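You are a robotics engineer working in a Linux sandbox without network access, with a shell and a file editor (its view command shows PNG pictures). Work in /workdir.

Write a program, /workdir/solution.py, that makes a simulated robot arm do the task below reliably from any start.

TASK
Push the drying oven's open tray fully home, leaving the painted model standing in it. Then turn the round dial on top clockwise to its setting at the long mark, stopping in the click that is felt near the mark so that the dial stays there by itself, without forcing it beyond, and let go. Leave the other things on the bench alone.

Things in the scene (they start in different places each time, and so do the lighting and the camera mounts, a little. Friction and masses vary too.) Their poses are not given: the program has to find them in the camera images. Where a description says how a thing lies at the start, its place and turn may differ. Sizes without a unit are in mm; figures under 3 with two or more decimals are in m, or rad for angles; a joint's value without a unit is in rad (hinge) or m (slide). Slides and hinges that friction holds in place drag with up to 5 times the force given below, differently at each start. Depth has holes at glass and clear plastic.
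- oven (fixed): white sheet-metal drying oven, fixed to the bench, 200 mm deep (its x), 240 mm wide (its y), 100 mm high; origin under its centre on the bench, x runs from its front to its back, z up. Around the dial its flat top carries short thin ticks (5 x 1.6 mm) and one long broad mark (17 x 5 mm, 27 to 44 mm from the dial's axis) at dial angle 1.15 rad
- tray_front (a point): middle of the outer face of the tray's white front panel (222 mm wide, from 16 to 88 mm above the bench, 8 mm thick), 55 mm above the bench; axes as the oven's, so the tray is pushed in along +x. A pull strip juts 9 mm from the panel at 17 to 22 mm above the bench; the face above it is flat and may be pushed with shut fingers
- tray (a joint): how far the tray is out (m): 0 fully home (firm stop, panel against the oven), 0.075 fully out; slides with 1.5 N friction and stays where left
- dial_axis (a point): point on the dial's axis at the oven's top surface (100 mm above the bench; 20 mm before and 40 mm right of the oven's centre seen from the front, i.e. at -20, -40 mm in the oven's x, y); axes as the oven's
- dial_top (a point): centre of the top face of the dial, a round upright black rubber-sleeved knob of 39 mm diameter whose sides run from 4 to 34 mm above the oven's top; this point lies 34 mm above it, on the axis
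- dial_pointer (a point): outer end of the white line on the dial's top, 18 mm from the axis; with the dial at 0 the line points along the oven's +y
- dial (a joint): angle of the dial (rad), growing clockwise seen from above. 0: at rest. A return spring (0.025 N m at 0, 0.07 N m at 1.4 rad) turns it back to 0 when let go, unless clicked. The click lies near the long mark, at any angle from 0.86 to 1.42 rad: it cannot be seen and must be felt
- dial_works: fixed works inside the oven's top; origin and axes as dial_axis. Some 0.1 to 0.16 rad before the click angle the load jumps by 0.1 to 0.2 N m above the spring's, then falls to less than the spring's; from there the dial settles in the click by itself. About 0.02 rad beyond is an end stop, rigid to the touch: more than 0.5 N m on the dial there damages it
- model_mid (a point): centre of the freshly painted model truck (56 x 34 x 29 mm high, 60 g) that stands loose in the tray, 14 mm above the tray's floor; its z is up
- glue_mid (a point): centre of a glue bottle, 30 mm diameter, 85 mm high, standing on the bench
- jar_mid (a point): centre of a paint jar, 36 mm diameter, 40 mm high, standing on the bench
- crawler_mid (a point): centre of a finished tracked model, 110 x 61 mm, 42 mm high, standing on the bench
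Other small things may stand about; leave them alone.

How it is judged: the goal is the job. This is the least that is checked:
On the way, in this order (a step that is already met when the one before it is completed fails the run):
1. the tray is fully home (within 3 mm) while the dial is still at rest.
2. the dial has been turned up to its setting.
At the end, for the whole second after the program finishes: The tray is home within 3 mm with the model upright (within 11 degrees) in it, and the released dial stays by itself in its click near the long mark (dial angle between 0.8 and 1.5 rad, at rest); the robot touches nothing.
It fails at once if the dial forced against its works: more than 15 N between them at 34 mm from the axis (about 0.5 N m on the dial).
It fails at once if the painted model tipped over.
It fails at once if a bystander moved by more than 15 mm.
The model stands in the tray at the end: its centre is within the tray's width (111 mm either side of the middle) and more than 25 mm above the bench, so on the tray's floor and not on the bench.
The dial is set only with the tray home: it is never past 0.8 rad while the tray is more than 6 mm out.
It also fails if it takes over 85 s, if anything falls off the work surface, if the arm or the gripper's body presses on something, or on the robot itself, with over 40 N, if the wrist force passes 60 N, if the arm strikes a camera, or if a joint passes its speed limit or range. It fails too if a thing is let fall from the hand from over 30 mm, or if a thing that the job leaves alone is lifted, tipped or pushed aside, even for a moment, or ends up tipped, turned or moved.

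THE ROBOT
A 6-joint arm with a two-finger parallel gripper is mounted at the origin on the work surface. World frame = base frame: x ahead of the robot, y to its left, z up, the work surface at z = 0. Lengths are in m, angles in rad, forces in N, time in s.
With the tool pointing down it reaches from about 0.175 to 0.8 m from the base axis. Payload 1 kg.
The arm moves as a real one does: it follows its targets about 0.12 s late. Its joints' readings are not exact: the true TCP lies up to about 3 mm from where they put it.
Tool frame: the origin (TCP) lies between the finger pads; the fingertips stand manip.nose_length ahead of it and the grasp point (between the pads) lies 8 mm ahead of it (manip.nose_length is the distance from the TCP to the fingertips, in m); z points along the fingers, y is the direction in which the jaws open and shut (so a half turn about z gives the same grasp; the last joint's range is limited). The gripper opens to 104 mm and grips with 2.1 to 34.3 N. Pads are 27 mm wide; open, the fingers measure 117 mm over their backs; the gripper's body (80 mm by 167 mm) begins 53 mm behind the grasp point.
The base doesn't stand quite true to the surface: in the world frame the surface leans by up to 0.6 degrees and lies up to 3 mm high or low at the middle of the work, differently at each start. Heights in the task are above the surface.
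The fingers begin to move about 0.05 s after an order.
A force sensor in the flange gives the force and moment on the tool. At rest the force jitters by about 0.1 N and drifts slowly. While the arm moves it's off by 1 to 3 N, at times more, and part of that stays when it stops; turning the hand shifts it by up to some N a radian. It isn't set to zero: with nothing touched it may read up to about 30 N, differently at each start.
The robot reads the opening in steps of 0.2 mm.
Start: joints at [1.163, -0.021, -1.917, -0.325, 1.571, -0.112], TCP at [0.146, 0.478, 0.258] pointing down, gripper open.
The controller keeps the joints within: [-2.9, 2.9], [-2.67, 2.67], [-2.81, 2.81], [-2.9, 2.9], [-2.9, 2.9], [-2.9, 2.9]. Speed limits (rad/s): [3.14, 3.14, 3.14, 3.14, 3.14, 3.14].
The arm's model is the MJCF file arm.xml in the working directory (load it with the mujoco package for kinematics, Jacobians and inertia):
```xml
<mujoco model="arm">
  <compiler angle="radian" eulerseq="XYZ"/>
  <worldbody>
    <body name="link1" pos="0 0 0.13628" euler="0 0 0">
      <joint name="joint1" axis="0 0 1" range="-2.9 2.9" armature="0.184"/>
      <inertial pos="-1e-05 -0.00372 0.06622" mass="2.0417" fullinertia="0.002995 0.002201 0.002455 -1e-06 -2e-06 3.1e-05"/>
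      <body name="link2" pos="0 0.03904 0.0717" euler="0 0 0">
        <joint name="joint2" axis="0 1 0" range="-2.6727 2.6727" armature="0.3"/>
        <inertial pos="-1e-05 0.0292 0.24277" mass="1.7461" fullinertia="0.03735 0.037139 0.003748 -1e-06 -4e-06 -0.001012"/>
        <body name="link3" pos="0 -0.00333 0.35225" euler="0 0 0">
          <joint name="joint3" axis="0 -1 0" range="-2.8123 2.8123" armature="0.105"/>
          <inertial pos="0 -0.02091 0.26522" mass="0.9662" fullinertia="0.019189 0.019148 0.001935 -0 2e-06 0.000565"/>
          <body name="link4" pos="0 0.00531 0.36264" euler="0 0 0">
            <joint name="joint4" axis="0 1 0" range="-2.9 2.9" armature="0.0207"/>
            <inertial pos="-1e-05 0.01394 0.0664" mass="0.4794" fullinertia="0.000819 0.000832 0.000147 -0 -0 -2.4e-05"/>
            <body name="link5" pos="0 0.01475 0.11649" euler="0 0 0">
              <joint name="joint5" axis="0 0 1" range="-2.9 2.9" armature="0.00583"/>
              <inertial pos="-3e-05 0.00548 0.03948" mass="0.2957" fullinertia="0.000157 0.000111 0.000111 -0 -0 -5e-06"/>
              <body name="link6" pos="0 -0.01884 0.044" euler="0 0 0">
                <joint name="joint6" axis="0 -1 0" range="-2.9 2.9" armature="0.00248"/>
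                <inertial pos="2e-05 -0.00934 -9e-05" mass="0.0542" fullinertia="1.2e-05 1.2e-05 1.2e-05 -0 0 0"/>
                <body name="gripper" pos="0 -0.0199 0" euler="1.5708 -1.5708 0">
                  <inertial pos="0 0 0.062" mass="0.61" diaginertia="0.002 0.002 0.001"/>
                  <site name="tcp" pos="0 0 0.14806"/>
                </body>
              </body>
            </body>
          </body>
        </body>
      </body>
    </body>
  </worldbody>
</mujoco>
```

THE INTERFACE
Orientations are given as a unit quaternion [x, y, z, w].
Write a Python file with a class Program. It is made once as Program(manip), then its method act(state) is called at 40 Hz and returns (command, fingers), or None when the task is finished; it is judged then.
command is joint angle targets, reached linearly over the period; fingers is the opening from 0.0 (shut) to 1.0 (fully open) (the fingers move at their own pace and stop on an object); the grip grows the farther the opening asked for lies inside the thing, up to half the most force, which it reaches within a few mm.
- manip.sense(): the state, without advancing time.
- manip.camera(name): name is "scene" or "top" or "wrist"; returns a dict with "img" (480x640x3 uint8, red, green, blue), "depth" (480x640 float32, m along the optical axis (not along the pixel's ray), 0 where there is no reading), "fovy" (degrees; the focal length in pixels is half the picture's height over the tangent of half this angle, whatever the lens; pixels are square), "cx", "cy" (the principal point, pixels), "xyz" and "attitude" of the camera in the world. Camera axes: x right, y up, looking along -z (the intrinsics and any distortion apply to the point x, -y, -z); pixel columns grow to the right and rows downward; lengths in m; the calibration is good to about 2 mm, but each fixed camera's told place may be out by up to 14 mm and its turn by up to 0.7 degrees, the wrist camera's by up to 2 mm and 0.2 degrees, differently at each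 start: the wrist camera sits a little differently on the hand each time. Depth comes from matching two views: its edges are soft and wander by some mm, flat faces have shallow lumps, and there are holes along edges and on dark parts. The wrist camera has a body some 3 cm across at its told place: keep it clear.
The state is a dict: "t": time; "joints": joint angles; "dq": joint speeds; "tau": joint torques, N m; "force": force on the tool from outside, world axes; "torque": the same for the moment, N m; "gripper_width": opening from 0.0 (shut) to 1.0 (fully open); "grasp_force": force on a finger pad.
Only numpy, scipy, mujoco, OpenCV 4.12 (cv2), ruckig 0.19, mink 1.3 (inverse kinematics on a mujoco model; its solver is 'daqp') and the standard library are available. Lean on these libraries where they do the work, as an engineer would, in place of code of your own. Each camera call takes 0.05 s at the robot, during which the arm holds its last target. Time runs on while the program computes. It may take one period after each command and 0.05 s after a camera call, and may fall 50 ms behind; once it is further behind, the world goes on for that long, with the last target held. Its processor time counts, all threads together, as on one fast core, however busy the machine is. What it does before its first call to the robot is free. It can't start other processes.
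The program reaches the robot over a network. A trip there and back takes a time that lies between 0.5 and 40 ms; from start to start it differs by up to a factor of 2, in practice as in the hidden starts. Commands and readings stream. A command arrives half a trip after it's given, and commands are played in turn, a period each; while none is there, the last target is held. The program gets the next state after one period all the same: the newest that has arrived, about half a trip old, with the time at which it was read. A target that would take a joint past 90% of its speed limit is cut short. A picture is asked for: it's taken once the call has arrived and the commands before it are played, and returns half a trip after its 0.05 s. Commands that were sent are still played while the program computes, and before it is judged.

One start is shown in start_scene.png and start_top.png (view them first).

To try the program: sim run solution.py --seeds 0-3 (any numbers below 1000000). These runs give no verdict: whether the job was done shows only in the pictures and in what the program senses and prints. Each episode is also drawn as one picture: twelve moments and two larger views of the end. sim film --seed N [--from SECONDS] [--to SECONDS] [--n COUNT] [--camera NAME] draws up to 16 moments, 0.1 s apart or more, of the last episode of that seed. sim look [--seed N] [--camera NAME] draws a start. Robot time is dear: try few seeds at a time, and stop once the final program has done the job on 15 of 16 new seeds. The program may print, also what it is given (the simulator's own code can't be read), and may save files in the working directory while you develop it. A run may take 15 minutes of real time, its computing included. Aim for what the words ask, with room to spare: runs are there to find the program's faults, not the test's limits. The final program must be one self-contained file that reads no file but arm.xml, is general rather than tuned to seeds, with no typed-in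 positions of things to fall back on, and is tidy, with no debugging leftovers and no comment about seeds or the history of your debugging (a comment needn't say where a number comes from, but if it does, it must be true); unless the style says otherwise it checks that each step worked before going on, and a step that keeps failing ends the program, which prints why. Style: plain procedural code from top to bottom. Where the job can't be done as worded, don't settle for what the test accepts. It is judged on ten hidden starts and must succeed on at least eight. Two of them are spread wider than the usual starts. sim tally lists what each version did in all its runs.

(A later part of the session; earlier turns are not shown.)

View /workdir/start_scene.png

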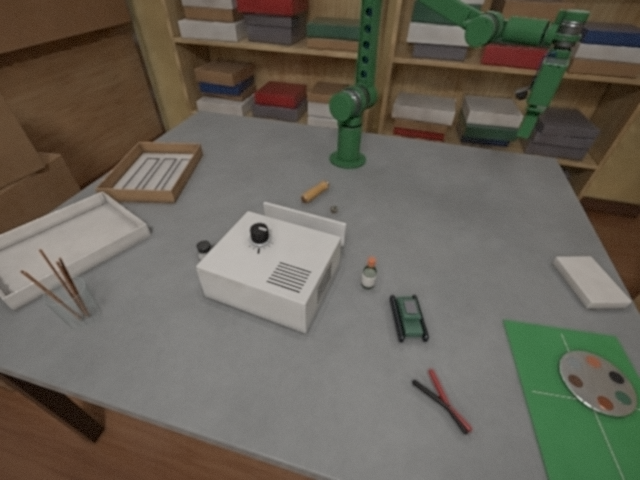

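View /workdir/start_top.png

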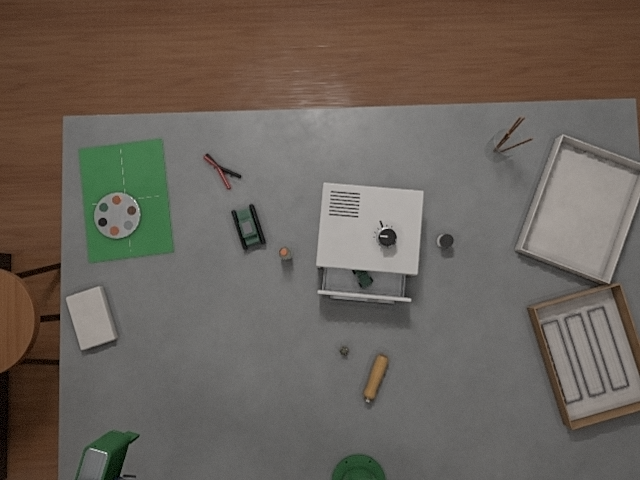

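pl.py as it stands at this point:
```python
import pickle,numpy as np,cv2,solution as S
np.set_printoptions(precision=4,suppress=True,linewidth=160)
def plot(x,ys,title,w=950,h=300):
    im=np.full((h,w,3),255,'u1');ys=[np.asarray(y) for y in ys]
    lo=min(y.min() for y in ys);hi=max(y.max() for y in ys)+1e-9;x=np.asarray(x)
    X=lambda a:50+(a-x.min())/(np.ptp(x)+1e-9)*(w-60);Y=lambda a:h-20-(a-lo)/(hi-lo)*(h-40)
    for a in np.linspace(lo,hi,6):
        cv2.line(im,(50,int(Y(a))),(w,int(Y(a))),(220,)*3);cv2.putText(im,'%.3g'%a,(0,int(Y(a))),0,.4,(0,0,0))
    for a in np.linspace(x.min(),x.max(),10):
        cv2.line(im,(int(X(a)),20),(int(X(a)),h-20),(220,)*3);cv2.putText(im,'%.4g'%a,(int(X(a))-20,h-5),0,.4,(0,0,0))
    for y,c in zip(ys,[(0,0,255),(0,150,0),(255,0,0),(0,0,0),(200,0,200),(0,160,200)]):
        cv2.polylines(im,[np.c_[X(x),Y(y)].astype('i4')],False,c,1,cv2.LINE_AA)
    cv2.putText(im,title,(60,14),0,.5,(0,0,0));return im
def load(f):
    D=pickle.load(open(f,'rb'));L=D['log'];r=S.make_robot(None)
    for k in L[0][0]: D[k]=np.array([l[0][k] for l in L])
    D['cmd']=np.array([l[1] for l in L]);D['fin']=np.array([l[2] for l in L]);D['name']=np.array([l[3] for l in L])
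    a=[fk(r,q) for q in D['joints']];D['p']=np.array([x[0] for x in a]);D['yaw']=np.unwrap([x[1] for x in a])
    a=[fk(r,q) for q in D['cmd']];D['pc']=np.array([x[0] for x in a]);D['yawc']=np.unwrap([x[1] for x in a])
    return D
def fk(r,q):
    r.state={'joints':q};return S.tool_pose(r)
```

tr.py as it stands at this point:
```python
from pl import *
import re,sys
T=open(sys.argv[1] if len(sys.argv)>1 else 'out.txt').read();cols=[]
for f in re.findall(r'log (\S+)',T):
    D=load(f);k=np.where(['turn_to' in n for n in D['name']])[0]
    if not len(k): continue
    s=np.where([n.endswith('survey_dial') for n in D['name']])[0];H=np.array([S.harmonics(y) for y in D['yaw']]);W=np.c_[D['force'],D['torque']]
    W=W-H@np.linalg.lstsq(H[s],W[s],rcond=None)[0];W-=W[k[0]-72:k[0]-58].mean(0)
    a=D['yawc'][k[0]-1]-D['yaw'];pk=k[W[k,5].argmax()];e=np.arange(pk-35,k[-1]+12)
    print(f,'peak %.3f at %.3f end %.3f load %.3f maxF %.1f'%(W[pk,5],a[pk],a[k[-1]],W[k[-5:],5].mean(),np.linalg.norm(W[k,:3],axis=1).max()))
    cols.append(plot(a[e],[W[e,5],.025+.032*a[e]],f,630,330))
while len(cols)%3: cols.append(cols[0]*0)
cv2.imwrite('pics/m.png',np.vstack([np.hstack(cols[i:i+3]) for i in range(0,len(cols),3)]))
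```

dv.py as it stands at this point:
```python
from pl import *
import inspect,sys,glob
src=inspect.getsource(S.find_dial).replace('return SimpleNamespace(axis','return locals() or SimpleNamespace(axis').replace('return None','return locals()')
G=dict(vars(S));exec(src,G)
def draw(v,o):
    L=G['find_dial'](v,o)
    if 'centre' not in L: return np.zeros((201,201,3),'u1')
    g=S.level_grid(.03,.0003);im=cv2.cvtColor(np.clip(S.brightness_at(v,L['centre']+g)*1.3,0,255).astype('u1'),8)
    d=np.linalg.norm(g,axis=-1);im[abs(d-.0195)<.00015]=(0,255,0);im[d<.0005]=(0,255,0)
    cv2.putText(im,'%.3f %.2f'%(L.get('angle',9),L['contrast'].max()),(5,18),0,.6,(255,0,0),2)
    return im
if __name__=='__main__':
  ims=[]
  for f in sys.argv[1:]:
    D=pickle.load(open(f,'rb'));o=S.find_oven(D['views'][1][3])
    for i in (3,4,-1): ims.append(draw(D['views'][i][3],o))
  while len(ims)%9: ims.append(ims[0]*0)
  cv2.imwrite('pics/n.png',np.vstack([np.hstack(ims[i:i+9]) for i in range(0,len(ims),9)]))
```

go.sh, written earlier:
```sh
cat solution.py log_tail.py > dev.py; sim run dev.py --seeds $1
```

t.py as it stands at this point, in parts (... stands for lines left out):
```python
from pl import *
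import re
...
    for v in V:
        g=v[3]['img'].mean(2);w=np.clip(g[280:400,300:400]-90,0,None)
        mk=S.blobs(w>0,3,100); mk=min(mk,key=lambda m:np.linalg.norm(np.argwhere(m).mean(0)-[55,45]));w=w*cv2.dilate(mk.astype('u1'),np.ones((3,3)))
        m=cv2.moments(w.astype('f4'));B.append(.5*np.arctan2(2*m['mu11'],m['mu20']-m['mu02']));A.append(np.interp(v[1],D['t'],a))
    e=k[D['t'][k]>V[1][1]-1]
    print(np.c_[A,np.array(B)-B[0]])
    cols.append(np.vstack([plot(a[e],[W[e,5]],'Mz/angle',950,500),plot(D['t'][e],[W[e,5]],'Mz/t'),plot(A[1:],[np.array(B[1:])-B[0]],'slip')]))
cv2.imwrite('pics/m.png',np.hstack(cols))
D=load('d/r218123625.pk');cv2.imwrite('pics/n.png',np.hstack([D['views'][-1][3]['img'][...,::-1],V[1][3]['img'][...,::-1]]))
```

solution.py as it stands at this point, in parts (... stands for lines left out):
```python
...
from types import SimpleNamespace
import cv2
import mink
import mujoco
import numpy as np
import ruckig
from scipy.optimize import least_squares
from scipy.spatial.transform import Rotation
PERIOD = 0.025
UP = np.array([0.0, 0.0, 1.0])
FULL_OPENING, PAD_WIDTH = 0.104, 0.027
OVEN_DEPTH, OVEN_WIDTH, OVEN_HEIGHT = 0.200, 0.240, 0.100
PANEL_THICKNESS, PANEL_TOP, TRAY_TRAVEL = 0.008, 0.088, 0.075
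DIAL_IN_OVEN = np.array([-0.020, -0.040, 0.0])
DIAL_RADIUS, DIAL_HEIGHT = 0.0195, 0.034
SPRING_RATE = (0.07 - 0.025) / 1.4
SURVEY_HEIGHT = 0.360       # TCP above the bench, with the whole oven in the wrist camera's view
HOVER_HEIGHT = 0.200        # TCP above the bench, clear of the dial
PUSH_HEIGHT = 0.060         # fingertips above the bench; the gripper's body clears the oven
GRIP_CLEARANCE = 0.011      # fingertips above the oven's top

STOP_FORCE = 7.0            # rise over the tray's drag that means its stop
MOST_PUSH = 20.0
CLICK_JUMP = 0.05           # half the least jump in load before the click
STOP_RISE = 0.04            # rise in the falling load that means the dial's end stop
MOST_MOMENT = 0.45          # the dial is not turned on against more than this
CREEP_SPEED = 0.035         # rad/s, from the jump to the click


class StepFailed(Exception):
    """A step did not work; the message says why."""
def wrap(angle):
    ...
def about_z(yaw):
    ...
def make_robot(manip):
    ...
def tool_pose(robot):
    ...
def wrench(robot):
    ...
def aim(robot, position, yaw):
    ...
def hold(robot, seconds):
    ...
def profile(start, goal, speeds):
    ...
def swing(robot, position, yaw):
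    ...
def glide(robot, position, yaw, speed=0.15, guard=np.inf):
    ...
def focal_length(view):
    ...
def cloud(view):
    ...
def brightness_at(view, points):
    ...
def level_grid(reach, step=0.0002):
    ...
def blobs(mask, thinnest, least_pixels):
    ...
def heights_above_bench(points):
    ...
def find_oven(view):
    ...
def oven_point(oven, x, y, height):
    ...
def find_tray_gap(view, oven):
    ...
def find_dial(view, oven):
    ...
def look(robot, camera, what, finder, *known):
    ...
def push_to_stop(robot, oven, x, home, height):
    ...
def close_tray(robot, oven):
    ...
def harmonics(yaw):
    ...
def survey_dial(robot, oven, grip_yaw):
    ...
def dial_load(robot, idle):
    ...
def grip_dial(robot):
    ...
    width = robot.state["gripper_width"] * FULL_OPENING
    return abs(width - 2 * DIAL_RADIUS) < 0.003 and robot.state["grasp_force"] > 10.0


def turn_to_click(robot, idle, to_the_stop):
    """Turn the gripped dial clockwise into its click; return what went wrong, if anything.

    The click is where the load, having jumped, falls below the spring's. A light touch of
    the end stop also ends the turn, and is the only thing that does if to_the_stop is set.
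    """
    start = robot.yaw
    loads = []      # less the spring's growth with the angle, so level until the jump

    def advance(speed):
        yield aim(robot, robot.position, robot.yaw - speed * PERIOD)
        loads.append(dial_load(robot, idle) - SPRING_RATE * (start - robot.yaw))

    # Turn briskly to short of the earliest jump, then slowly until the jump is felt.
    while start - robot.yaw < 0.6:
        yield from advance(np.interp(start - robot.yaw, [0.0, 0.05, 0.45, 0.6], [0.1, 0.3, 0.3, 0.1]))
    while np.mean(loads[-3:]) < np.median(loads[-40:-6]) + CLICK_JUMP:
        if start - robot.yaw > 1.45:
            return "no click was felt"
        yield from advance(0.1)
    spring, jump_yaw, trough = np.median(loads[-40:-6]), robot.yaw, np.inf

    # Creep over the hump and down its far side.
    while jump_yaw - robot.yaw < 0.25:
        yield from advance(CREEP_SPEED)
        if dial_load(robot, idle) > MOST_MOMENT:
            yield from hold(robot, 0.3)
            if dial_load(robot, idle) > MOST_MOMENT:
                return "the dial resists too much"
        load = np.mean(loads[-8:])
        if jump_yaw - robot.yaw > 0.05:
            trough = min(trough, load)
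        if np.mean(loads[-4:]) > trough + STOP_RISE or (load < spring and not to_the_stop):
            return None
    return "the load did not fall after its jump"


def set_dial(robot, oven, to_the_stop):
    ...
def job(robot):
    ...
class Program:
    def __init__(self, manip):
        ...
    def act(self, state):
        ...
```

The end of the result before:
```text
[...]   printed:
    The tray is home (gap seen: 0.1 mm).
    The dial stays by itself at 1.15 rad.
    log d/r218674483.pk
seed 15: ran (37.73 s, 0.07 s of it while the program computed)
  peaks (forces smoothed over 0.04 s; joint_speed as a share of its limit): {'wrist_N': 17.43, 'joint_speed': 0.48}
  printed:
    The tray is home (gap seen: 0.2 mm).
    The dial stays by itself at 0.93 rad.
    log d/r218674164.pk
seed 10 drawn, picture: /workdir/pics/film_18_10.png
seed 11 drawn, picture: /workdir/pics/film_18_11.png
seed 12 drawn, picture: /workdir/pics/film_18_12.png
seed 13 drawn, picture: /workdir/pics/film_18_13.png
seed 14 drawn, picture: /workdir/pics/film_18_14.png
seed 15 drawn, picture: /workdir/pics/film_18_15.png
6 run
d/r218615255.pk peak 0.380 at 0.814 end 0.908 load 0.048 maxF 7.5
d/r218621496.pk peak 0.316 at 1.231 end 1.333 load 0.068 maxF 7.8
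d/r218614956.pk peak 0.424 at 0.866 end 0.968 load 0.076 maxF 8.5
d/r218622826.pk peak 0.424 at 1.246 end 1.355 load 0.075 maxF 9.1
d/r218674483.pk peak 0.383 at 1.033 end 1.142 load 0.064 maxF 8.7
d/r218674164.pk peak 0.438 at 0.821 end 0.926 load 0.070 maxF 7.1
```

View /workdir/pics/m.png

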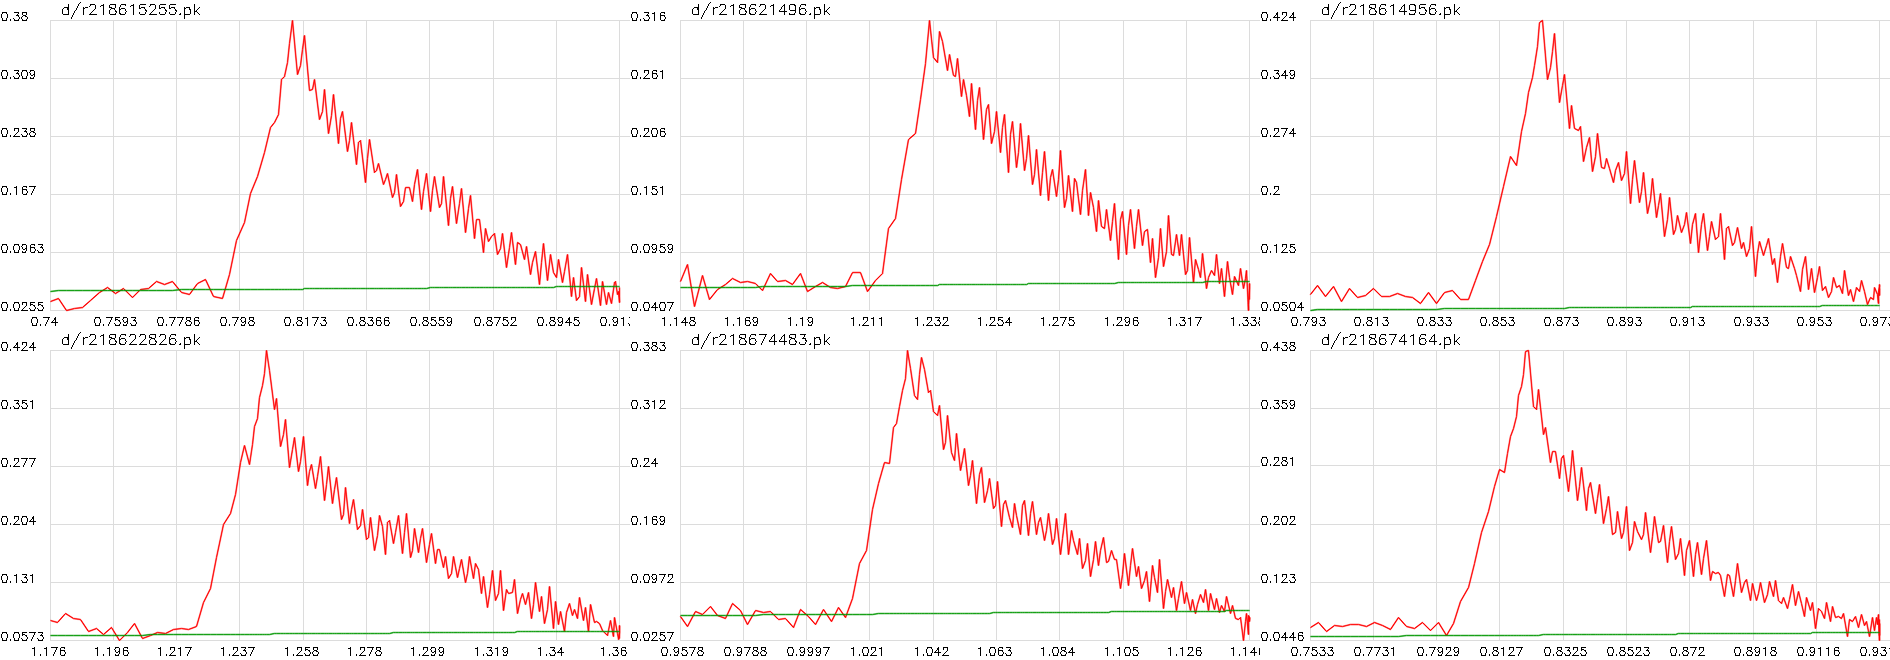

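```bash
cd /workdir; python - <<'E'
s=open('solution.py').read()
s=s.replace('STOP_RISE = 0.04 ','STOP_RISE = 0.06 ')
s=s.replace('''        load = np.mean(loads[-8:])
        if jump_yaw - robot.yaw > 0.05:
            trough = min(trough, load)
        if np.mean(loads[-4:]) > trough + STOP_RISE or (load < spring and not to_the_stop):
''','''        if jump_yaw - robot.yaw > 0.05:
            trough = min(trough, np.mean(loads[-8:]))
        if np.mean(loads[-4:]) > trough + STOP_RISE or (trough < spring and not to_the_stop):
''')
open('solution.py','w').write(s)
E
cat > exp.py <<'E'

_t=turn_to_click
def turn_to_click(robot, idle, to_the_stop):
    if to_the_stop: return (yield from _t(robot, idle, True))
    y=robot.yaw
    for o in _t(robot, idle, False):
        yield o
        if y-robot.yaw>1.0 and dial_load(robot,idle)>.25: return None
E
cat > exp2.py <<'E'

_s=set_dial
def set_dial(robot, oven, to_the_stop):
    yield from _s(robot, oven, to_the_stop)
    for i in range(4):
        d=yield from look(robot,"wrist","",find_dial,oven); print(robot.state['t'],d.angle)
        yield from hold(robot,2.5)
E
cat solution.py exp.py log_tail.py > dev.py; sim run dev.py --seeds 13 > out.txt; cat solution.py exp2.py log_tail.py > dev.py; sim run dev.py --seeds 12 >> out.txt; cat out.txt
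cat > t.py <<'E'
from pl import *
import re
f=re.findall(r'log (\S+)',open('out.txt').read())[0];D=load(f);k=D['t']>D['t'][-1]-9
cv2.imwrite('pics/m.png',np.vstack([plot(D['t'][k],[D['torque'][k,2]-D['torque'][-60:,2].mean()],'Mz'),plot(D['t'],[D['yaw']],'yaw')]))
E
python t.py; sim film --seed 12 --from 7 --to 17 --n 12 --camera wrist
```

View /workdir/pics/m.png

```text
seed 13: ran (65.28 s, 0.06 s of it while the program computed)
  peaks (forces smoothed over 0.04 s; joint_speed as a share of its limit): {'wrist_N': 15.42, 'joint_speed': 0.48}
  printed:
    The tray is home (gap seen: 0.1 mm).
    Trying the dial again: the dial did not stay in its click but went to -0.00 rad
    The dial stays by itself at 1.36 rad.
    log d/r218812714.pk
seed 13 drawn, picture: /workdir/pics/film_19_13.png
1 run
seed 12: ran (50.43 s)
  peaks (forces smoothed over 0.04 s; joint_speed as a share of its limit): {'wrist_N': 18.89, 'joint_speed': 0.48}
  printed:
    The tray is home (gap seen: -0.3 mm).
    The dial stays by itself at 0.97 rad.
    37.65 0.9680277323073989
    40.6167 0.9683695546144637
    43.5833 0.9681121098372003
    46.55 0.9688776320367563
    log d/r218877649.pk
seed 12 drawn, picture: /workdir/pics/film_20_12.png
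1 run
picture: /workdir/pics/part_1_12.png
```

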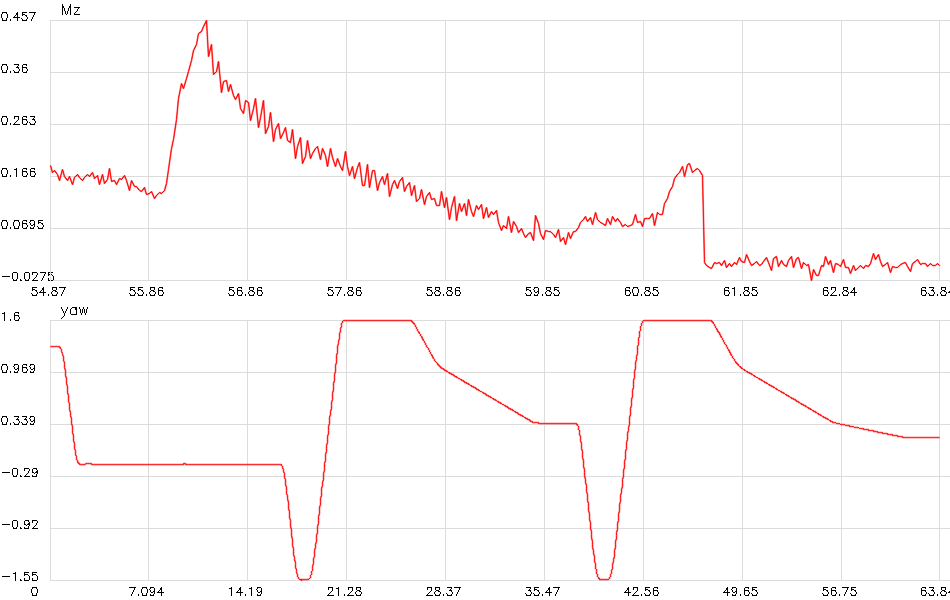

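```bash
cd /workdir; python - <<'E'
s=open('solution.py').read()
s=s.replace('''        if np.mean(loads[-4:]) > trough + STOP_RISE or (trough < spring and not to_the_stop):
''','''        if trough > spring:
            fall_yaw = robot.yaw
        seated = fall_yaw - robot.yaw > SEAT_TURN and not to_the_stop
        if seated or np.mean(loads[-4:]) > trough + STOP_RISE:
''')
s=s.replace('''    spring, jump_yaw, trough = np.median(loads[-40:-6]), robot.yaw, np.inf
''','''    spring, trough = np.median(loads[-40:-6]), np.inf
    jump_yaw = fall_yaw = robot.yaw
''')
s=s.replace('''STOP_RISE = 0.06 ''','''SEAT_TURN = 0.02            # from the load's fall below the spring's to the bottom of the click
STOP_RISE = 0.06 ''')
s=s.replace('''    The click is where the load, having jumped, falls below the spring's. A light touch of
    the end stop also ends the turn, and is the only thing that does if to_the_stop is set.
''','''    The click lies just past where the load, having jumped, falls below the spring's.
    A light touch of the end stop also ends the turn; with to_the_stop set, it is waited for.
''')
open('solution.py','w').write(s)
E
sh go.sh 100-107 > out.txt; grep -v -e printed -e drawn out.txt; python tr.py; python dv.py $(grep -o 'd/r.*pk' out.txt)
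```

View /workdir/pics/m.png

View /workdir/pics/n.png

View /workdir/pics/part_1_12.png

```text
seed 100: ran (41.82 s)
  peaks (forces smoothed over 0.04 s; joint_speed as a share of its limit): {'wrist_N': 20.44, 'joint_speed': 0.48}
    The tray is home (gap seen: -0.5 mm).
    The dial stays by itself at 1.19 rad.
    log d/r218978959.pk
seed 101: ran (42.71 s, 0.05 s of it while the program computed)
  peaks (forces smoothed over 0.04 s; joint_speed as a share of its limit): {'wrist_N': 18.62, 'joint_speed': 0.48}
    The tray is home (gap seen: 0.2 mm).
    The dial stays by itself at 1.36 rad.
    log d/r218973287.pk
seed 102: ran (39.7 s)
  peaks (forces smoothed over 0.04 s; joint_speed as a share of its limit): {'wrist_N': 16.43, 'joint_speed': 0.48}
    The tray is home (gap seen: 0.1 mm).
    The dial stays by itself at 1.11 rad.
    log d/r218973213.pk
seed 103: ran (39.2 s, 0.07 s of it while the program computed)
  peaks (forces smoothed over 0.04 s; joint_speed as a share of its limit): {'wrist_N': 16.14, 'joint_speed': 0.49}
    The tray is home (gap seen: -0.2 mm).
    The dial stays by itself at 0.91 rad.
    log d/r218967736.pk
seed 104: ran (41.93 s)
  peaks (forces smoothed over 0.04 s; joint_speed as a share of its limit): {'wrist_N': 18.65, 'joint_speed': 0.48}
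    The tray is home (gap seen: 0.2 mm).
    The dial stays by itself at 1.26 rad.
    log d/r219028063.pk
seed 105: ran (39.06 s, 0.06 s of it while the program computed)
  peaks (forces smoothed over 0.04 s; joint_speed as a share of its limit): {'wrist_N': 16.91, 'joint_speed': 0.48}
    The tray is home (gap seen: -0.5 mm).
    The dial stays by itself at 0.99 rad.
    log d/r219033574.pk
seed 106: ran (38.59 s)
  peaks (forces smoothed over 0.04 s; joint_speed as a share of its limit): {'wrist_N': 19.03, 'joint_speed': 0.48}
    The tray is home (gap seen: 0.2 mm).
    The dial stays by itself at 0.94 rad.
    log d/r219028685.pk
seed 107: ran (38.59 s)
  peaks (forces smoothed over 0.04 s; joint_speed as a share of its limit): {'wrist_N': 19.68, 'joint_speed': 0.49}
    The tray is home (gap seen: 0.1 mm).
    The dial stays by itself at 0.92 rad.
    log d/r219039093.pk
8 run
d/r218978959.pk peak 0.408 at 1.064 end 1.191 load 0.034 maxF 7.5
d/r218973287.pk peak 0.362 at 1.232 end 1.354 load 0.053 maxF 8.5
d/r218973213.pk peak 0.303 at 0.983 end 1.099 load 0.050 maxF 8.0
d/r218967736.pk peak 0.343 at 0.796 end 0.905 load 0.054 maxF 6.4
d/r219028063.pk peak 0.344 at 1.142 end 1.259 load 0.059 maxF 7.5
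d/r219033574.pk peak 0.339 at 0.853 end 0.986 load 0.022 maxF 8.4
d/r219028685.pk peak 0.324 at 0.814 end 0.927 load 0.041 maxF 6.2
d/r219039093.pk peak 0.389 at 0.787 end 0.907 load 0.021 maxF 7.7
```

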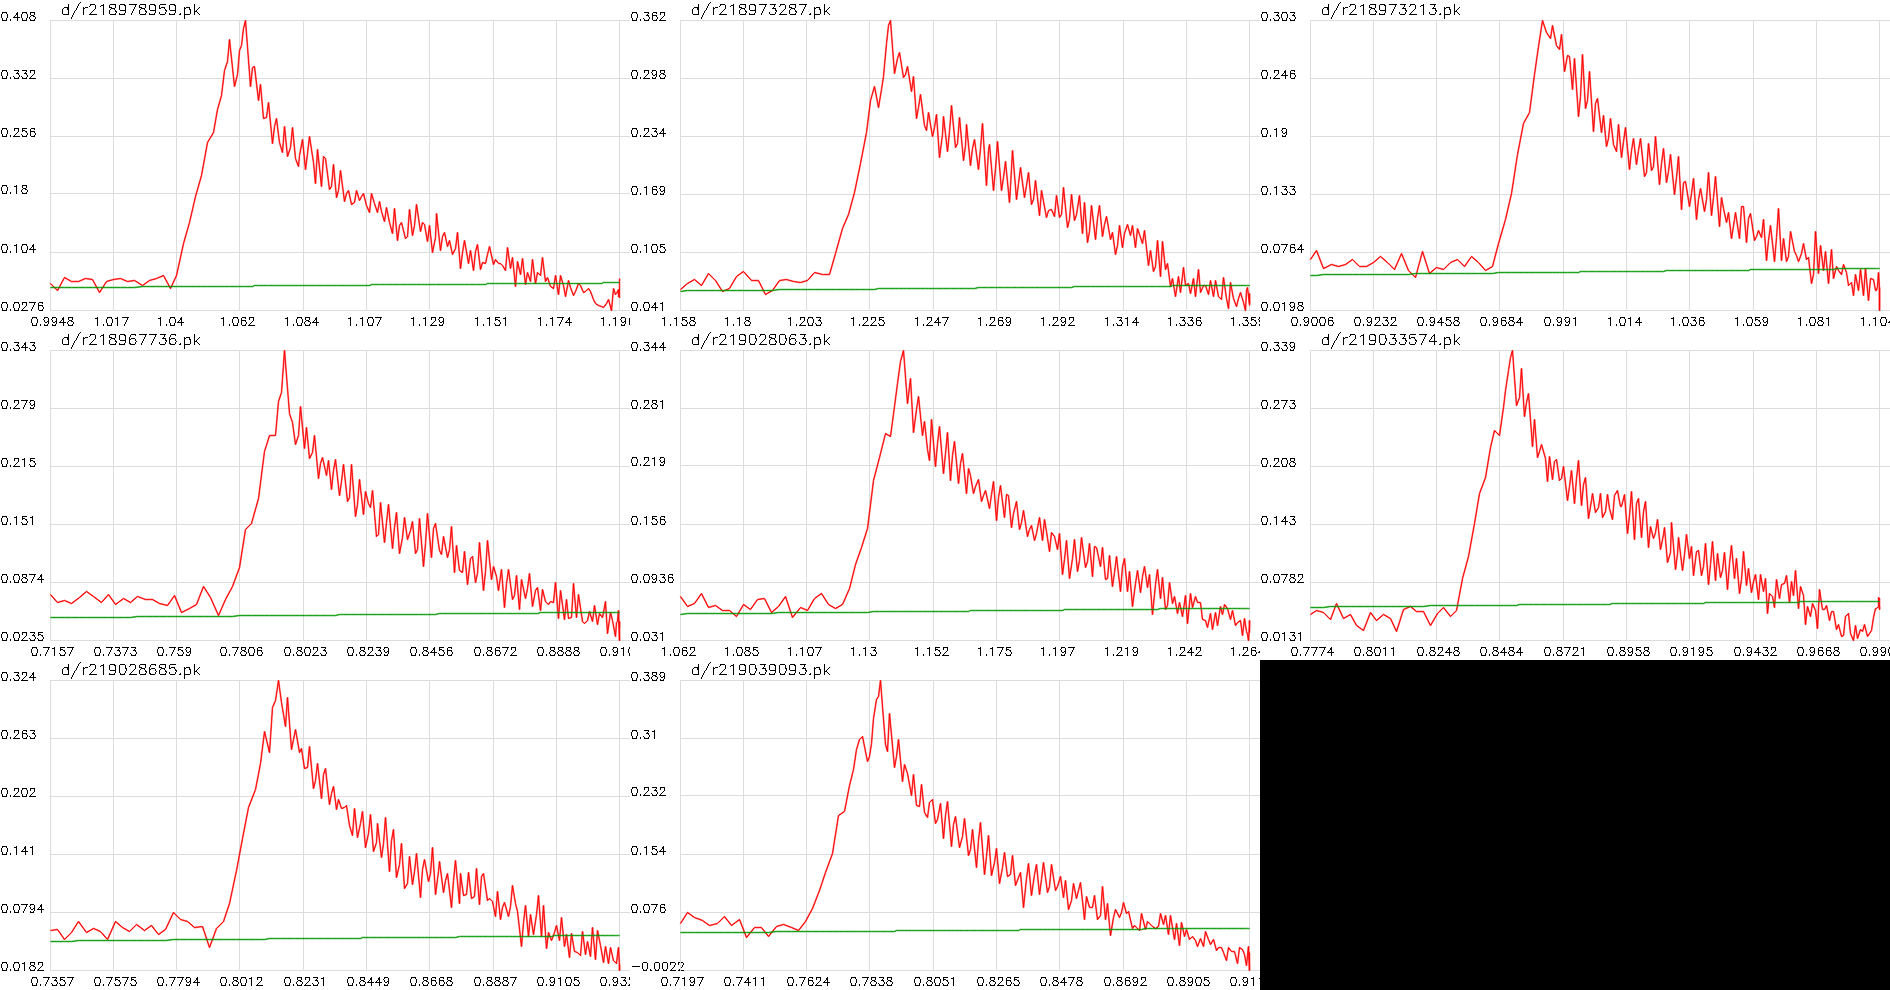

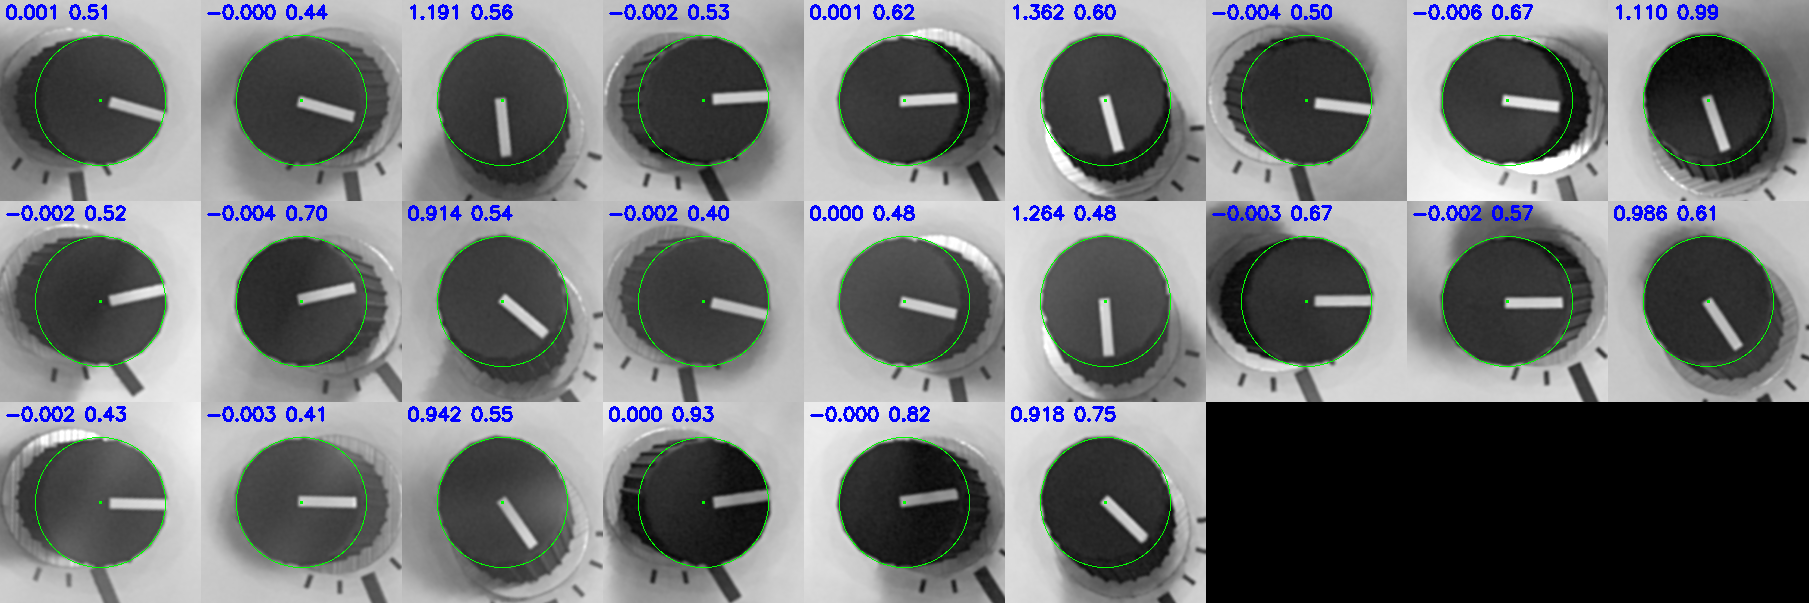

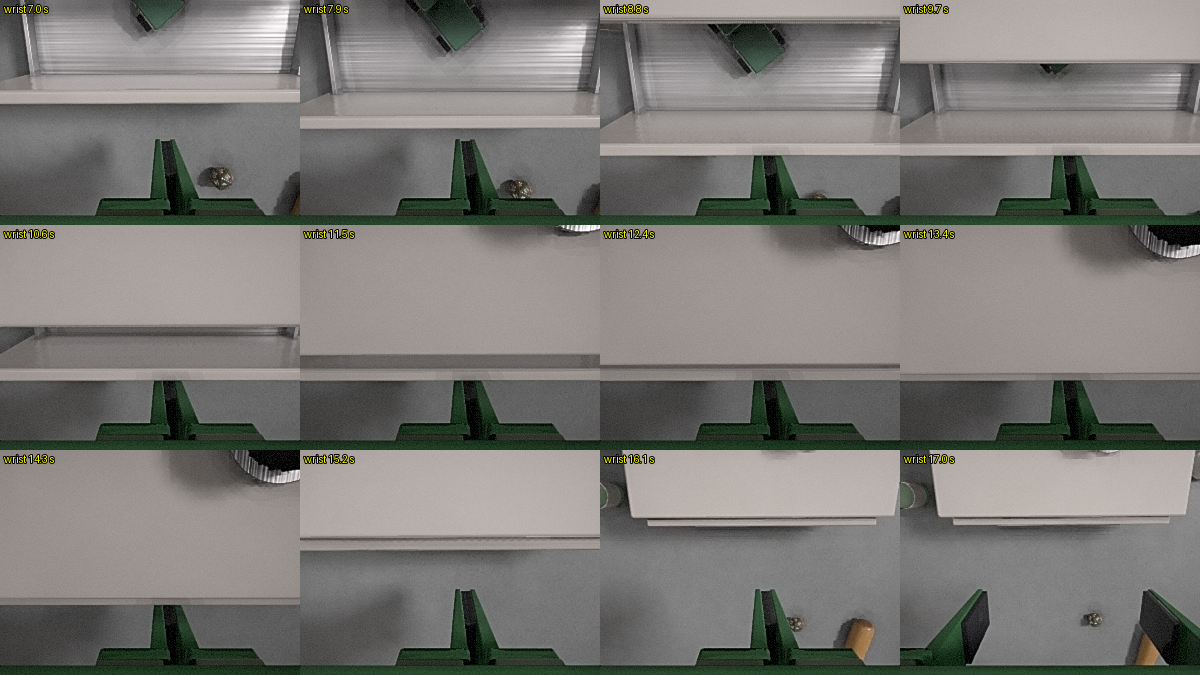

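```bash
cd /workdir; cat > t.py <<'E'
from pl import *
import glob
for f in sorted(glob.glob('d/r2186*')+glob.glob('d/r2189*')+glob.glob('d/r2190*')):
    D=pickle.load(open(f,'rb'));a=S.find_oven(D['views'][0][3]);v=D['views'][1][3];o=S.find_oven(v)
    P=S.cloud(v);h=S.heights_above_bench(P);b=S.blobs(abs(h-.1)<.01,7,2000)[0]
    d=(S.find_dial(D['views'][3][3],o).axis+S.find_dial(D['views'][4][3],o).axis)/2
    print(o.top[:2],'%.2f'%o.yaw,'toperr',((a.top-o.top)@o.axes*1e3).round(),'row',np.argwhere(b)[:,0].min(),'dialerr',(((d-o.top)@o.axes-S.DIAL_IN_OVEN)*1e3).round(1))
E
python t.py; cat solution.py
```

```text
[0.5872 0.0327] -0.20 toperr [ 1.  7. -4.] row 38 dialerr [ 1.4 -0.9  0.8]
[0.5982 0.0509] -0.21 toperr [ 2.  1. -3.] row 39 dialerr [ 3.2 -2.3  0.6]
[ 0.6144 -0.0033] -0.29 toperr [-10.  -4.   2.] row 27 dialerr [3.2 0.4 0.1]
[0.6521 0.1294] -0.15 toperr [13. 16.  5.] row 59 dialerr [2.4 1.7 1.7]
[0.5709 0.1434] -0.28 toperr [ 3.  5. -0.] row 41 dialerr [ 2.6 -2.6  0.3]
[ 0.6483 -0.049 ] 0.22 toperr [ 6. 13.  8.] row 47 dialerr [ 3.4 -0.6  2. ]
[ 0.6938 -0.0928] 0.21 toperr [11. 22. -7.] row 55 dialerr [3.3 0.3 1. ]
[ 0.6329 -0.0884] -0.12 toperr [12. 11. 12.] row 59 dialerr [ 0.6 -0.1 -0.1]
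[0.6586 0.0789] 0.06 toperr [ 4. -3. -8.] row 46 dialerr [ 2.  -0.2 -0.7]
[0.6374 0.0231] -0.28 toperr [  4. -21.   5.] row 45 dialerr [ 4.1 -0.8  1.8]
[ 0.6862 -0.0625] -0.23 toperr [-9.  4. -9.] row 26 dialerr [ 2.7 -0.7  1. ]
[ 0.655  -0.0559] -0.02 toperr [  3. -10.  -4.] row 44 dialerr [ 1.5 -1.9  0.7]
[0.7016 0.0778] 0.01 toperr [18. 20. -2.] row 66 dialerr [1.9 1.4 1.1]
[ 0.6359 -0.0651] 0.14 toperr [ -1. -12.  -1.] row 35 dialerr [ 1.2 -1.5  0.7]
"""Push the drying oven's tray home, then turn its dial into the click.

The job is written as generators: each `yield` hands one command to the arm.
Lengths are in m, angles in rad, forces in N, moments in N m.
"""
from types import SimpleNamespace

import cv2
import mink
import mujoco
import numpy as np
import ruckig
from scipy.optimize import least_squares
from scipy.spatial.transform import Rotation

PERIOD = 0.025
UP = np.array([0.0, 0.0, 1.0])
FULL_OPENING, PAD_WIDTH = 0.104, 0.027

OVEN_DEPTH, OVEN_WIDTH, OVEN_HEIGHT = 0.200, 0.240, 0.100
PANEL_THICKNESS, PANEL_TOP, TRAY_TRAVEL = 0.008, 0.088, 0.075
DIAL_IN_OVEN = np.array([-0.020, -0.040, 0.0])
DIAL_RADIUS, DIAL_HEIGHT = 0.0195, 0.034
SPRING_RATE = (0.07 - 0.025) / 1.4

SURVEY_HEIGHT = 0.360       # TCP above the bench, with the whole oven in the wrist camera's view
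HOVER_HEIGHT = 0.200        # TCP above the bench, clear of the dial
PUSH_HEIGHT = 0.060         # fingertips above the bench; the gripper's body clears the oven
GRIP_CLEARANCE = 0.011      # fingertips above the oven's top

STOP_FORCE = 7.0            # rise over the tray's drag that means its stop
MOST_PUSH = 20.0
CLICK_JUMP = 0.05           # half the least jump in load before the click
SEAT_TURN = 0.02            # from the load's fall below the spring's to the bottom of the click
STOP_RISE = 0.06            # rise in the falling load that means the dial's end stop
MOST_MOMENT = 0.45          # the dial is not turned on against more than this
CREEP_SPEED = 0.035         # rad/s, from the jump to the click


class StepFailed(Exception):
    """A step did not work; the message says why."""


def wrap(angle):
    return (angle + np.pi) % (2 * np.pi) - np.pi


def about_z(yaw):
    return Rotation.from_euler("z", yaw).as_matrix()


# ---------------------------------------------------------------- moving

def make_robot(manip):
    """The latest state and the latest targets; the tool always points down."""
    return SimpleNamespace(
        manip=manip, state=None, joints=None, position=None, yaw=None, fingers=1.0,
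        kinematics=mink.Configuration(mujoco.MjModel.from_xml_path("arm.xml")),
        tcp_task=mink.FrameTask("tcp", "site", position_cost=1.0, orientation_cost=0.3))


def tool_pose(robot):
    """Measured position of the TCP and heading of the tool's x axis."""
    robot.kinematics.update(robot.state["joints"])
    pose = robot.kinematics.get_transform_frame_to_world("tcp", "site").as_matrix()
    return pose[:3, 3], np.arctan2(pose[1, 0], pose[0, 0])


def wrench(robot):
    return np.concatenate([robot.state["force"], robot.state["torque"]])


def aim(robot, position, yaw):
    """Make that pose the target and return the command for it."""
    rotation = mink.SO3.from_z_radians(yaw) @ mink.SO3.from_x_radians(np.pi)
    robot.tcp_task.set_target(mink.SE3.from_rotation_and_translation(rotation, position))
    robot.kinematics.update(robot.joints)
    for _ in range(100):
        if np.abs(robot.tcp_task.compute_error(robot.kinematics)).max() < 1e-6:
            robot.joints, robot.position, robot.yaw = robot.kinematics.q, position, yaw
            return robot.joints, robot.fingers
        step = mink.solve_ik(robot.kinematics, [robot.tcp_task], 1.0, "daqp", damping=1e-6)
        robot.kinematics.integrate_inplace(step, 0.3 / max(0.3, np.abs(step).max()))
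    raise StepFailed(f"the arm cannot reach {np.round(position, 3)}")


def hold(robot, seconds):
    """Keep still; return the mean force and moment over that time."""
    readings = []
    for _ in range(round(seconds / PERIOD)):
        yield robot.joints, robot.fingers
        readings.append(wrench(robot))
    return np.mean(readings, axis=0)


def profile(start, goal, speeds):
    """Jerk-limited way from start to goal, one point a period."""
    count = len(start)
    plan, path = ruckig.InputParameter(count), ruckig.Trajectory(count)
    plan.current_position, plan.target_position = list(start), list(goal)
    plan.max_velocity = speeds
    plan.max_acceleration = [2.5 * speed for speed in speeds]
    plan.max_jerk = [12.0 * speed for speed in speeds]
    plan.synchronization = ruckig.Synchronization.Phase
    ruckig.Ruckig(count).calculate(plan, path)
    times = np.arange(PERIOD, path.duration + PERIOD, PERIOD)
    return [np.array(path.at_time(min(t, path.duration))[0]) for t in times]


def swing(robot, position, yaw):
    """Move in joint space; only for use well above the things on the bench."""
    start = robot.joints
    goal, _ = aim(robot, position, yaw)
    for joints in profile(start, goal, [1.0] * 6):
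        yield joints, robot.fingers


def glide(robot, position, yaw, speed=0.15, guard=np.inf):
    """Move in a straight line; back out and fail if the force changes by more than guard."""
    start, start_yaw, free = robot.position, robot.yaw, wrench(robot)
    for point in profile([*start, start_yaw], [*position, yaw], [speed, speed, speed, 1.5]):
        yield aim(robot, point[:3], point[3])
        if np.linalg.norm((wrench(robot) - free)[:3]) > guard:
            yield from glide(robot, start, start_yaw)
            raise StepFailed("the hand met something in its way")


# ---------------------------------------------------------------- seeing

def focal_length(view):
    return len(view["depth"]) / 2 / np.tan(np.radians(view["fovy"]) / 2)


def cloud(view):
    """World point of every pixel; NaN where there is no depth."""
    depth = np.where(view["depth"] > 0, view["depth"], np.nan)
    v, u = np.indices(depth.shape)
    scale = depth / focal_length(view)
    local = np.dstack([(u - view["cx"]) * scale, (view["cy"] - v) * scale, -depth])
    return view["xyz"] + local @ Rotation.from_quat(view["attitude"]).as_matrix().T


def brightness_at(view, points):
    """Grey level of the picture at a grid of world points."""
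    local = (points - view["xyz"]) @ Rotation.from_quat(view["attitude"]).as_matrix()
    scale = focal_length(view) / -local[..., 2]
    pixels = np.dstack([view["cx"] + local[..., 0] * scale, view["cy"] - local[..., 1] * scale])
    grey = cv2.GaussianBlur(view["img"].mean(axis=2, dtype=np.float32), (0, 0), 1.0)
    return cv2.remap(grey, pixels.astype(np.float32), None, cv2.INTER_LINEAR, borderMode=cv2.BORDER_REPLICATE)


def level_grid(reach, step=0.0002):
    """Square grid of level offsets, out to reach on every side."""
    count = round(reach / step)
    x, y = step * np.mgrid[-count:count + 1, -count:count + 1]
    return np.dstack([x, y, np.zeros(x.shape)])


def blobs(mask, thinnest, least_pixels):
    """Patches of the mask, largest first, with pinholes filled and thin parts cut off."""
    mask = cv2.morphologyEx(mask.astype(np.uint8), cv2.MORPH_CLOSE, np.ones((3, 3), np.uint8))
    disc = cv2.getStructuringElement(cv2.MORPH_ELLIPSE, (thinnest, thinnest))
    _, labels, stats, _ = cv2.connectedComponentsWithStats(cv2.morphologyEx(mask, cv2.MORPH_OPEN, disc))
    areas = stats[1:, cv2.CC_STAT_AREA]
    return [labels == i + 1 for i in np.argsort(-areas) if areas[i] >= least_pixels]


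def heights_above_bench(points):
    """Heights over the plane that most points near z = 0 lie on."""
    sample = points[::6, ::6].reshape(-1, 3)
    sample = sample[np.abs(sample[:, 2]) < 0.04]
    fit = least_squares(lambda p: sample[:, :2] @ p[:2] + p[2] - sample[:, 2],
                        [0, 0, np.median(sample[:, 2])], loss="cauchy", f_scale=0.003)
    return points[..., 2] - points[..., :2] @ fit.x[:2] - fit.x[2]


def find_oven(view):
    """Centre of the oven's top and its heading; the dial's place tells front from back."""
    points = cloud(view)
    over_top = heights_above_bench(points) - OVEN_HEIGHT
    level = np.abs(over_top) < 0.010
    for blob in blobs(level, 7, 2000):
        top = points[blob & level]
        middle, sides, degrees = cv2.minAreaRect(top[:, :2].astype(np.float32))
        knob = points[(np.abs(over_top - DIAL_HEIGHT) < 0.012)
                      & (np.linalg.norm(points[..., :2] - middle, axis=-1) < 0.08)]
        if np.abs(np.sort(sides) - [OVEN_DEPTH, OVEN_WIDTH]).max() > 0.025 or len(knob) < 20:
            continue
        centre = np.array([*middle, np.median(top[:, 2])])
        yaw = np.radians(degrees) + (np.pi / 2 if sides[0] > sides[1] else 0.0)
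        if (np.median(knob, axis=0) - centre) @ about_z(yaw) @ DIAL_IN_OVEN < 0:
            yaw += np.pi
        return SimpleNamespace(top=centre, yaw=wrap(yaw), axes=about_z(yaw))
    return None


def oven_point(oven, x, y, height):
    """World point from the oven's x, y and a height above the bench."""
    return oven.top + oven.axes @ [x, y, height - OVEN_HEIGHT]


def find_tray_gap(view, oven):
    """How far the tray is out, from the top edges of its panel and of the oven's front."""
    x, y, z = ((cloud(view) - oven.top) @ oven.axes).reshape(-1, 3).T
    front = (x > -0.20) & (x < -0.07) & (z < 0.01)
    gaps = []
    for middle in np.linspace(-0.04, 0.04, 17):
        strip = front & (np.abs(y - middle) < 0.001)
        along, height = x[strip], z[strip] + OVEN_HEIGHT
        on_oven = height > (OVEN_HEIGHT + PANEL_TOP) / 2
        if on_oven.any():
            gaps.append(along[on_oven].min() - along[height > PANEL_TOP - 0.004].min() - PANEL_THICKNESS)
    return np.median(gaps) if len(gaps) > 8 else None


def find_dial(view, oven):
    """Where the dial's axis meets the oven's top, and the dial's angle."""
    guess = oven.top + oven.axes @ DIAL_IN_OVEN
    points = cloud(view)
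    away = np.linalg.norm(points[..., :2] - guess[:2], axis=-1)
    around = points[(away > 0.035) & (away < 0.06), 2]
    if len(around) < 500:
        return None
    guess[2] = np.median(around) + DIAL_HEIGHT

    # The far half of the knob's top rim is a sharp dark-to-light edge, even in shadow.
    offsets = level_grid(DIAL_RADIUS + 0.001)
    radii = np.linalg.norm(offsets, axis=-1)
    rim = (np.abs(radii - DIAL_RADIUS) < 0.001) & (offsets @ (guess - view["xyz"]) > 0)
    outer, inner = rim & (radii > DIAL_RADIUS), rim & (radii <= DIAL_RADIUS)
    template = (outer / outer.sum() - inner / inner.sum()).astype(np.float32)
    grid = guess + level_grid(DIAL_RADIUS + 0.016)
    contrast = cv2.matchTemplate(np.log(brightness_at(view, grid) + 10), template, cv2.TM_CCORR)
    row, column = np.array(np.unravel_index(contrast.argmax(), contrast.shape)) + len(template) // 2
    centre = grid[row, column]

    # The pointer is the white line on the top face.
    grey, face = brightness_at(view, centre + offsets), radii < 0.016
    black, white = np.percentile(grey[face], [50, 98.5])
    if contrast.max() < 0.2 or white < black + 15:
        return None
    line = offsets[face & (grey > (black + white) / 2)]
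    direction = np.linalg.svd(line - line.mean(axis=0), full_matrices=False)[2][0]
    direction *= np.sign(direction @ line.mean(axis=0))
    angle = wrap(oven.yaw + np.pi / 2 - np.arctan2(direction[1], direction[0]))
    return SimpleNamespace(axis=centre - UP * DIAL_HEIGHT, angle=angle)


def look(robot, camera, what, finder, *known):
    """Let the arm settle and take pictures until finder gives a result."""
    for _ in range(3):
        yield from hold(robot, 0.4)
        found = finder(robot.manip.camera(camera), *known)
        if found is not None:
            return found
    raise StepFailed(f"the {camera} camera does not show {what}")


# ---------------------------------------------------------------- the tray

def push_to_stop(robot, oven, x, home, height):
    """Push along the oven's x, slowly near home; return whether the stop was felt."""
    free = yield from hold(robot, 0.2)
    pushes, limit = [], MOST_PUSH
    while x < home + 0.020:
        x += PERIOD * np.interp(x, [home - 0.015, home - 0.005], [0.020, 0.005])
        yield aim(robot, oven_point(oven, x, 0.0, height), oven.yaw)
        pushes.append((free - wrench(robot))[:3] @ oven.axes[:, 0])
        if x < home - 0.005:
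            drag = max(np.median(pushes[-20:]), 5.0)
        else:
            limit = min(drag + STOP_FORCE, MOST_PUSH)
        if np.mean(pushes[-2:]) > limit:
            return True
    return False


def close_tray(robot, oven):
    """Push the tray home with shut fingers and check it with the wrist camera."""
    height = PUSH_HEIGHT + robot.manip.nose_length
    home = -OVEN_DEPTH / 2 - PANEL_THICKNESS - PAD_WIDTH / 2
    start = home - TRAY_TRAVEL - 0.015
    robot.fingers = 0.0
    yield from glide(robot, oven_point(oven, start, 0.0, HOVER_HEIGHT), oven.yaw)
    yield from glide(robot, oven_point(oven, start, 0.0, height), oven.yaw, speed=0.10, guard=10.0)
    yield from hold(robot, 0.3)
    stopped = yield from push_to_stop(robot, oven, start, home, height)
    yield from hold(robot, 0.2)

    yield from glide(robot, robot.position - 0.035 * oven.axes[:, 0], oven.yaw, speed=0.10)
    yield from glide(robot, robot.position + UP * (HOVER_HEIGHT - height), oven.yaw)
    robot.fingers = 1.0
    if not stopped:
        raise StepFailed("the tray's stop was not felt")
    gap = yield from look(robot, "wrist", "the tray's panel", find_tray_gap, oven)
    if gap > 0.002:
        raise StepFailed(f"the tray is still {gap * 1000:.1f} mm out")
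    print(f"The tray is home (gap seen: {gap * 1000:.1f} mm).")


# ---------------------------------------------------------------- the dial

def harmonics(yaw):
    return np.array([1.0, np.cos(yaw), np.sin(yaw)])


def survey_dial(robot, oven, grip_yaw):
    """Find the dial's axis and how the idle force sensor's reading varies with the hand's yaw.

    Two views half a turn apart cancel the error in the camera's mount.
    """
    above = oven_point(oven, *DIAL_IN_OVEN[:2], HOVER_HEIGHT - 0.02)
    robot.fingers = 1.0
    yield from glide(robot, above, grip_yaw - np.pi)
    first = yield from look(robot, "wrist", "the dial", find_dial, oven)
    terms, readings = [], []
    for order in glide(robot, above, grip_yaw):
        yield order
        terms.append(harmonics(tool_pose(robot)[1]))
        readings.append(wrench(robot))
    second = yield from look(robot, "wrist", "the dial", find_dial, oven)
    if np.linalg.norm(first.axis - second.axis) > 0.018:
        raise StepFailed("the two views of the dial disagree")
    if abs(second.angle) > 0.1:
        raise StepFailed(f"the dial is not at rest but at {second.angle:.2f} rad")
    return (first.axis + second.axis) / 2, np.linalg.lstsq(terms, readings, rcond=None)[0]


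def dial_load(robot, idle):
    """Moment with which the dial resists a clockwise turn."""
    return (wrench(robot) - harmonics(tool_pose(robot)[1]) @ idle)[5]


def grip_dial(robot):
    """Shut the fingers gently on the knob; return whether they hold it."""
    for opening in np.linspace(robot.fingers, (2 * DIAL_RADIUS - 0.010) / FULL_OPENING, 40):
        robot.fingers = opening
        yield from hold(robot, PERIOD)
    yield from hold(robot, 0.4)
    width = robot.state["gripper_width"] * FULL_OPENING
    return abs(width - 2 * DIAL_RADIUS) < 0.003 and robot.state["grasp_force"] > 10.0


def turn_to_click(robot, idle, to_the_stop):
    """Turn the gripped dial clockwise into its click; return what went wrong, if anything.

    The click lies just past where the load, having jumped, falls below the spring's.
    A light touch of the end stop also ends the turn; with to_the_stop set, it is waited for.
    """
    start = robot.yaw
    loads = []      # less the spring's growth with the angle, so level until the jump

    def advance(speed):
        yield aim(robot, robot.position, robot.yaw - speed * PERIOD)
        loads.append(dial_load(robot, idle) - SPRING_RATE * (start - robot.yaw))

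    # Turn briskly to short of the earliest jump, then slowly until the jump is felt.
    while start - robot.yaw < 0.6:
        yield from advance(np.interp(start - robot.yaw, [0.0, 0.05, 0.45, 0.6], [0.1, 0.3, 0.3, 0.1]))
    while np.mean(loads[-3:]) < np.median(loads[-40:-6]) + CLICK_JUMP:
        if start - robot.yaw > 1.45:
            return "no click was felt"
        yield from advance(0.1)
    spring, trough = np.median(loads[-40:-6]), np.inf
    jump_yaw = fall_yaw = robot.yaw

    # Creep over the hump and down its far side.
    while jump_yaw - robot.yaw < 0.25:
        yield from advance(CREEP_SPEED)
        if dial_load(robot, idle) > MOST_MOMENT:
            yield from hold(robot, 0.3)
            if dial_load(robot, idle) > MOST_MOMENT:
                return "the dial resists too much"
        if jump_yaw - robot.yaw > 0.05:
            trough = min(trough, np.mean(loads[-8:]))
        if trough > spring:
            fall_yaw = robot.yaw
        seated = fall_yaw - robot.yaw > SEAT_TURN and not to_the_stop
        if seated or np.mean(loads[-4:]) > trough + STOP_RISE:
            return None
    return "the load did not fall after its jump"


def set_dial(robot, oven, to_the_stop):
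    """Grip the dial, turn it into its click, let go and check that it stays."""
    grip_yaw = np.arctan2(oven.top[1], oven.top[0]) + 1.4      # keeps the last joint in range
    axis, idle = yield from survey_dial(robot, oven, grip_yaw)
    grip = axis + UP * (GRIP_CLEARANCE + robot.manip.nose_length)
    above = grip + UP * 0.05
    yield from glide(robot, above, grip_yaw)
    robot.fingers = (2 * DIAL_RADIUS + 0.024) / FULL_OPENING
    yield from glide(robot, grip, grip_yaw, speed=0.05, guard=10.0)
    yield from hold(robot, 0.4)
    idle[0] += (yield from hold(robot, 0.4)) - harmonics(grip_yaw) @ idle

    fault = "the fingers do not hold the dial"
    if (yield from grip_dial(robot)):
        fault = yield from turn_to_click(robot, idle, to_the_stop)
    yield from hold(robot, 0.3)
    robot.fingers = 1.0
    yield from hold(robot, 0.6)
    yield from glide(robot, above, robot.yaw)
    if fault:
        raise StepFailed(fault)

    yield from hold(robot, 0.5)
    dial = yield from look(robot, "wrist", "the dial", find_dial, oven)
    if not 0.8 < dial.angle < 1.5:
        raise StepFailed(f"the dial did not stay in its click but went to {dial.angle:.2f} rad")
    print(f"The dial stays by itself at {dial.angle:.2f} rad.")


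# ---------------------------------------------------------------- the job

def job(robot):
    robot.joints = np.array(robot.state["joints"])
    oven = yield from look(robot, "top", "the oven", find_oven)
    yield from swing(robot, oven_point(oven, 0.0, 0.0, SURVEY_HEIGHT), oven.yaw)
    oven = yield from look(robot, "wrist", "the oven", find_oven)

    try:
        yield from close_tray(robot, oven)
    except StepFailed as reason:
        print("Trying the tray again:", reason)
        yield from close_tray(robot, oven)

    try:
        yield from set_dial(robot, oven, to_the_stop=False)
    except StepFailed as reason:
        print("Trying the dial again:", reason)
        yield from set_dial(robot, oven, to_the_stop=True)


class Program:
    def __init__(self, manip):
        self.robot = make_robot(manip)
        self.steps = job(self.robot)

    def act(self, state):
        self.robot.state = state
        try:
            return next(self.steps, None)
        except StepFailed as reason:
            print("Stopped:", reason)
            return None
```

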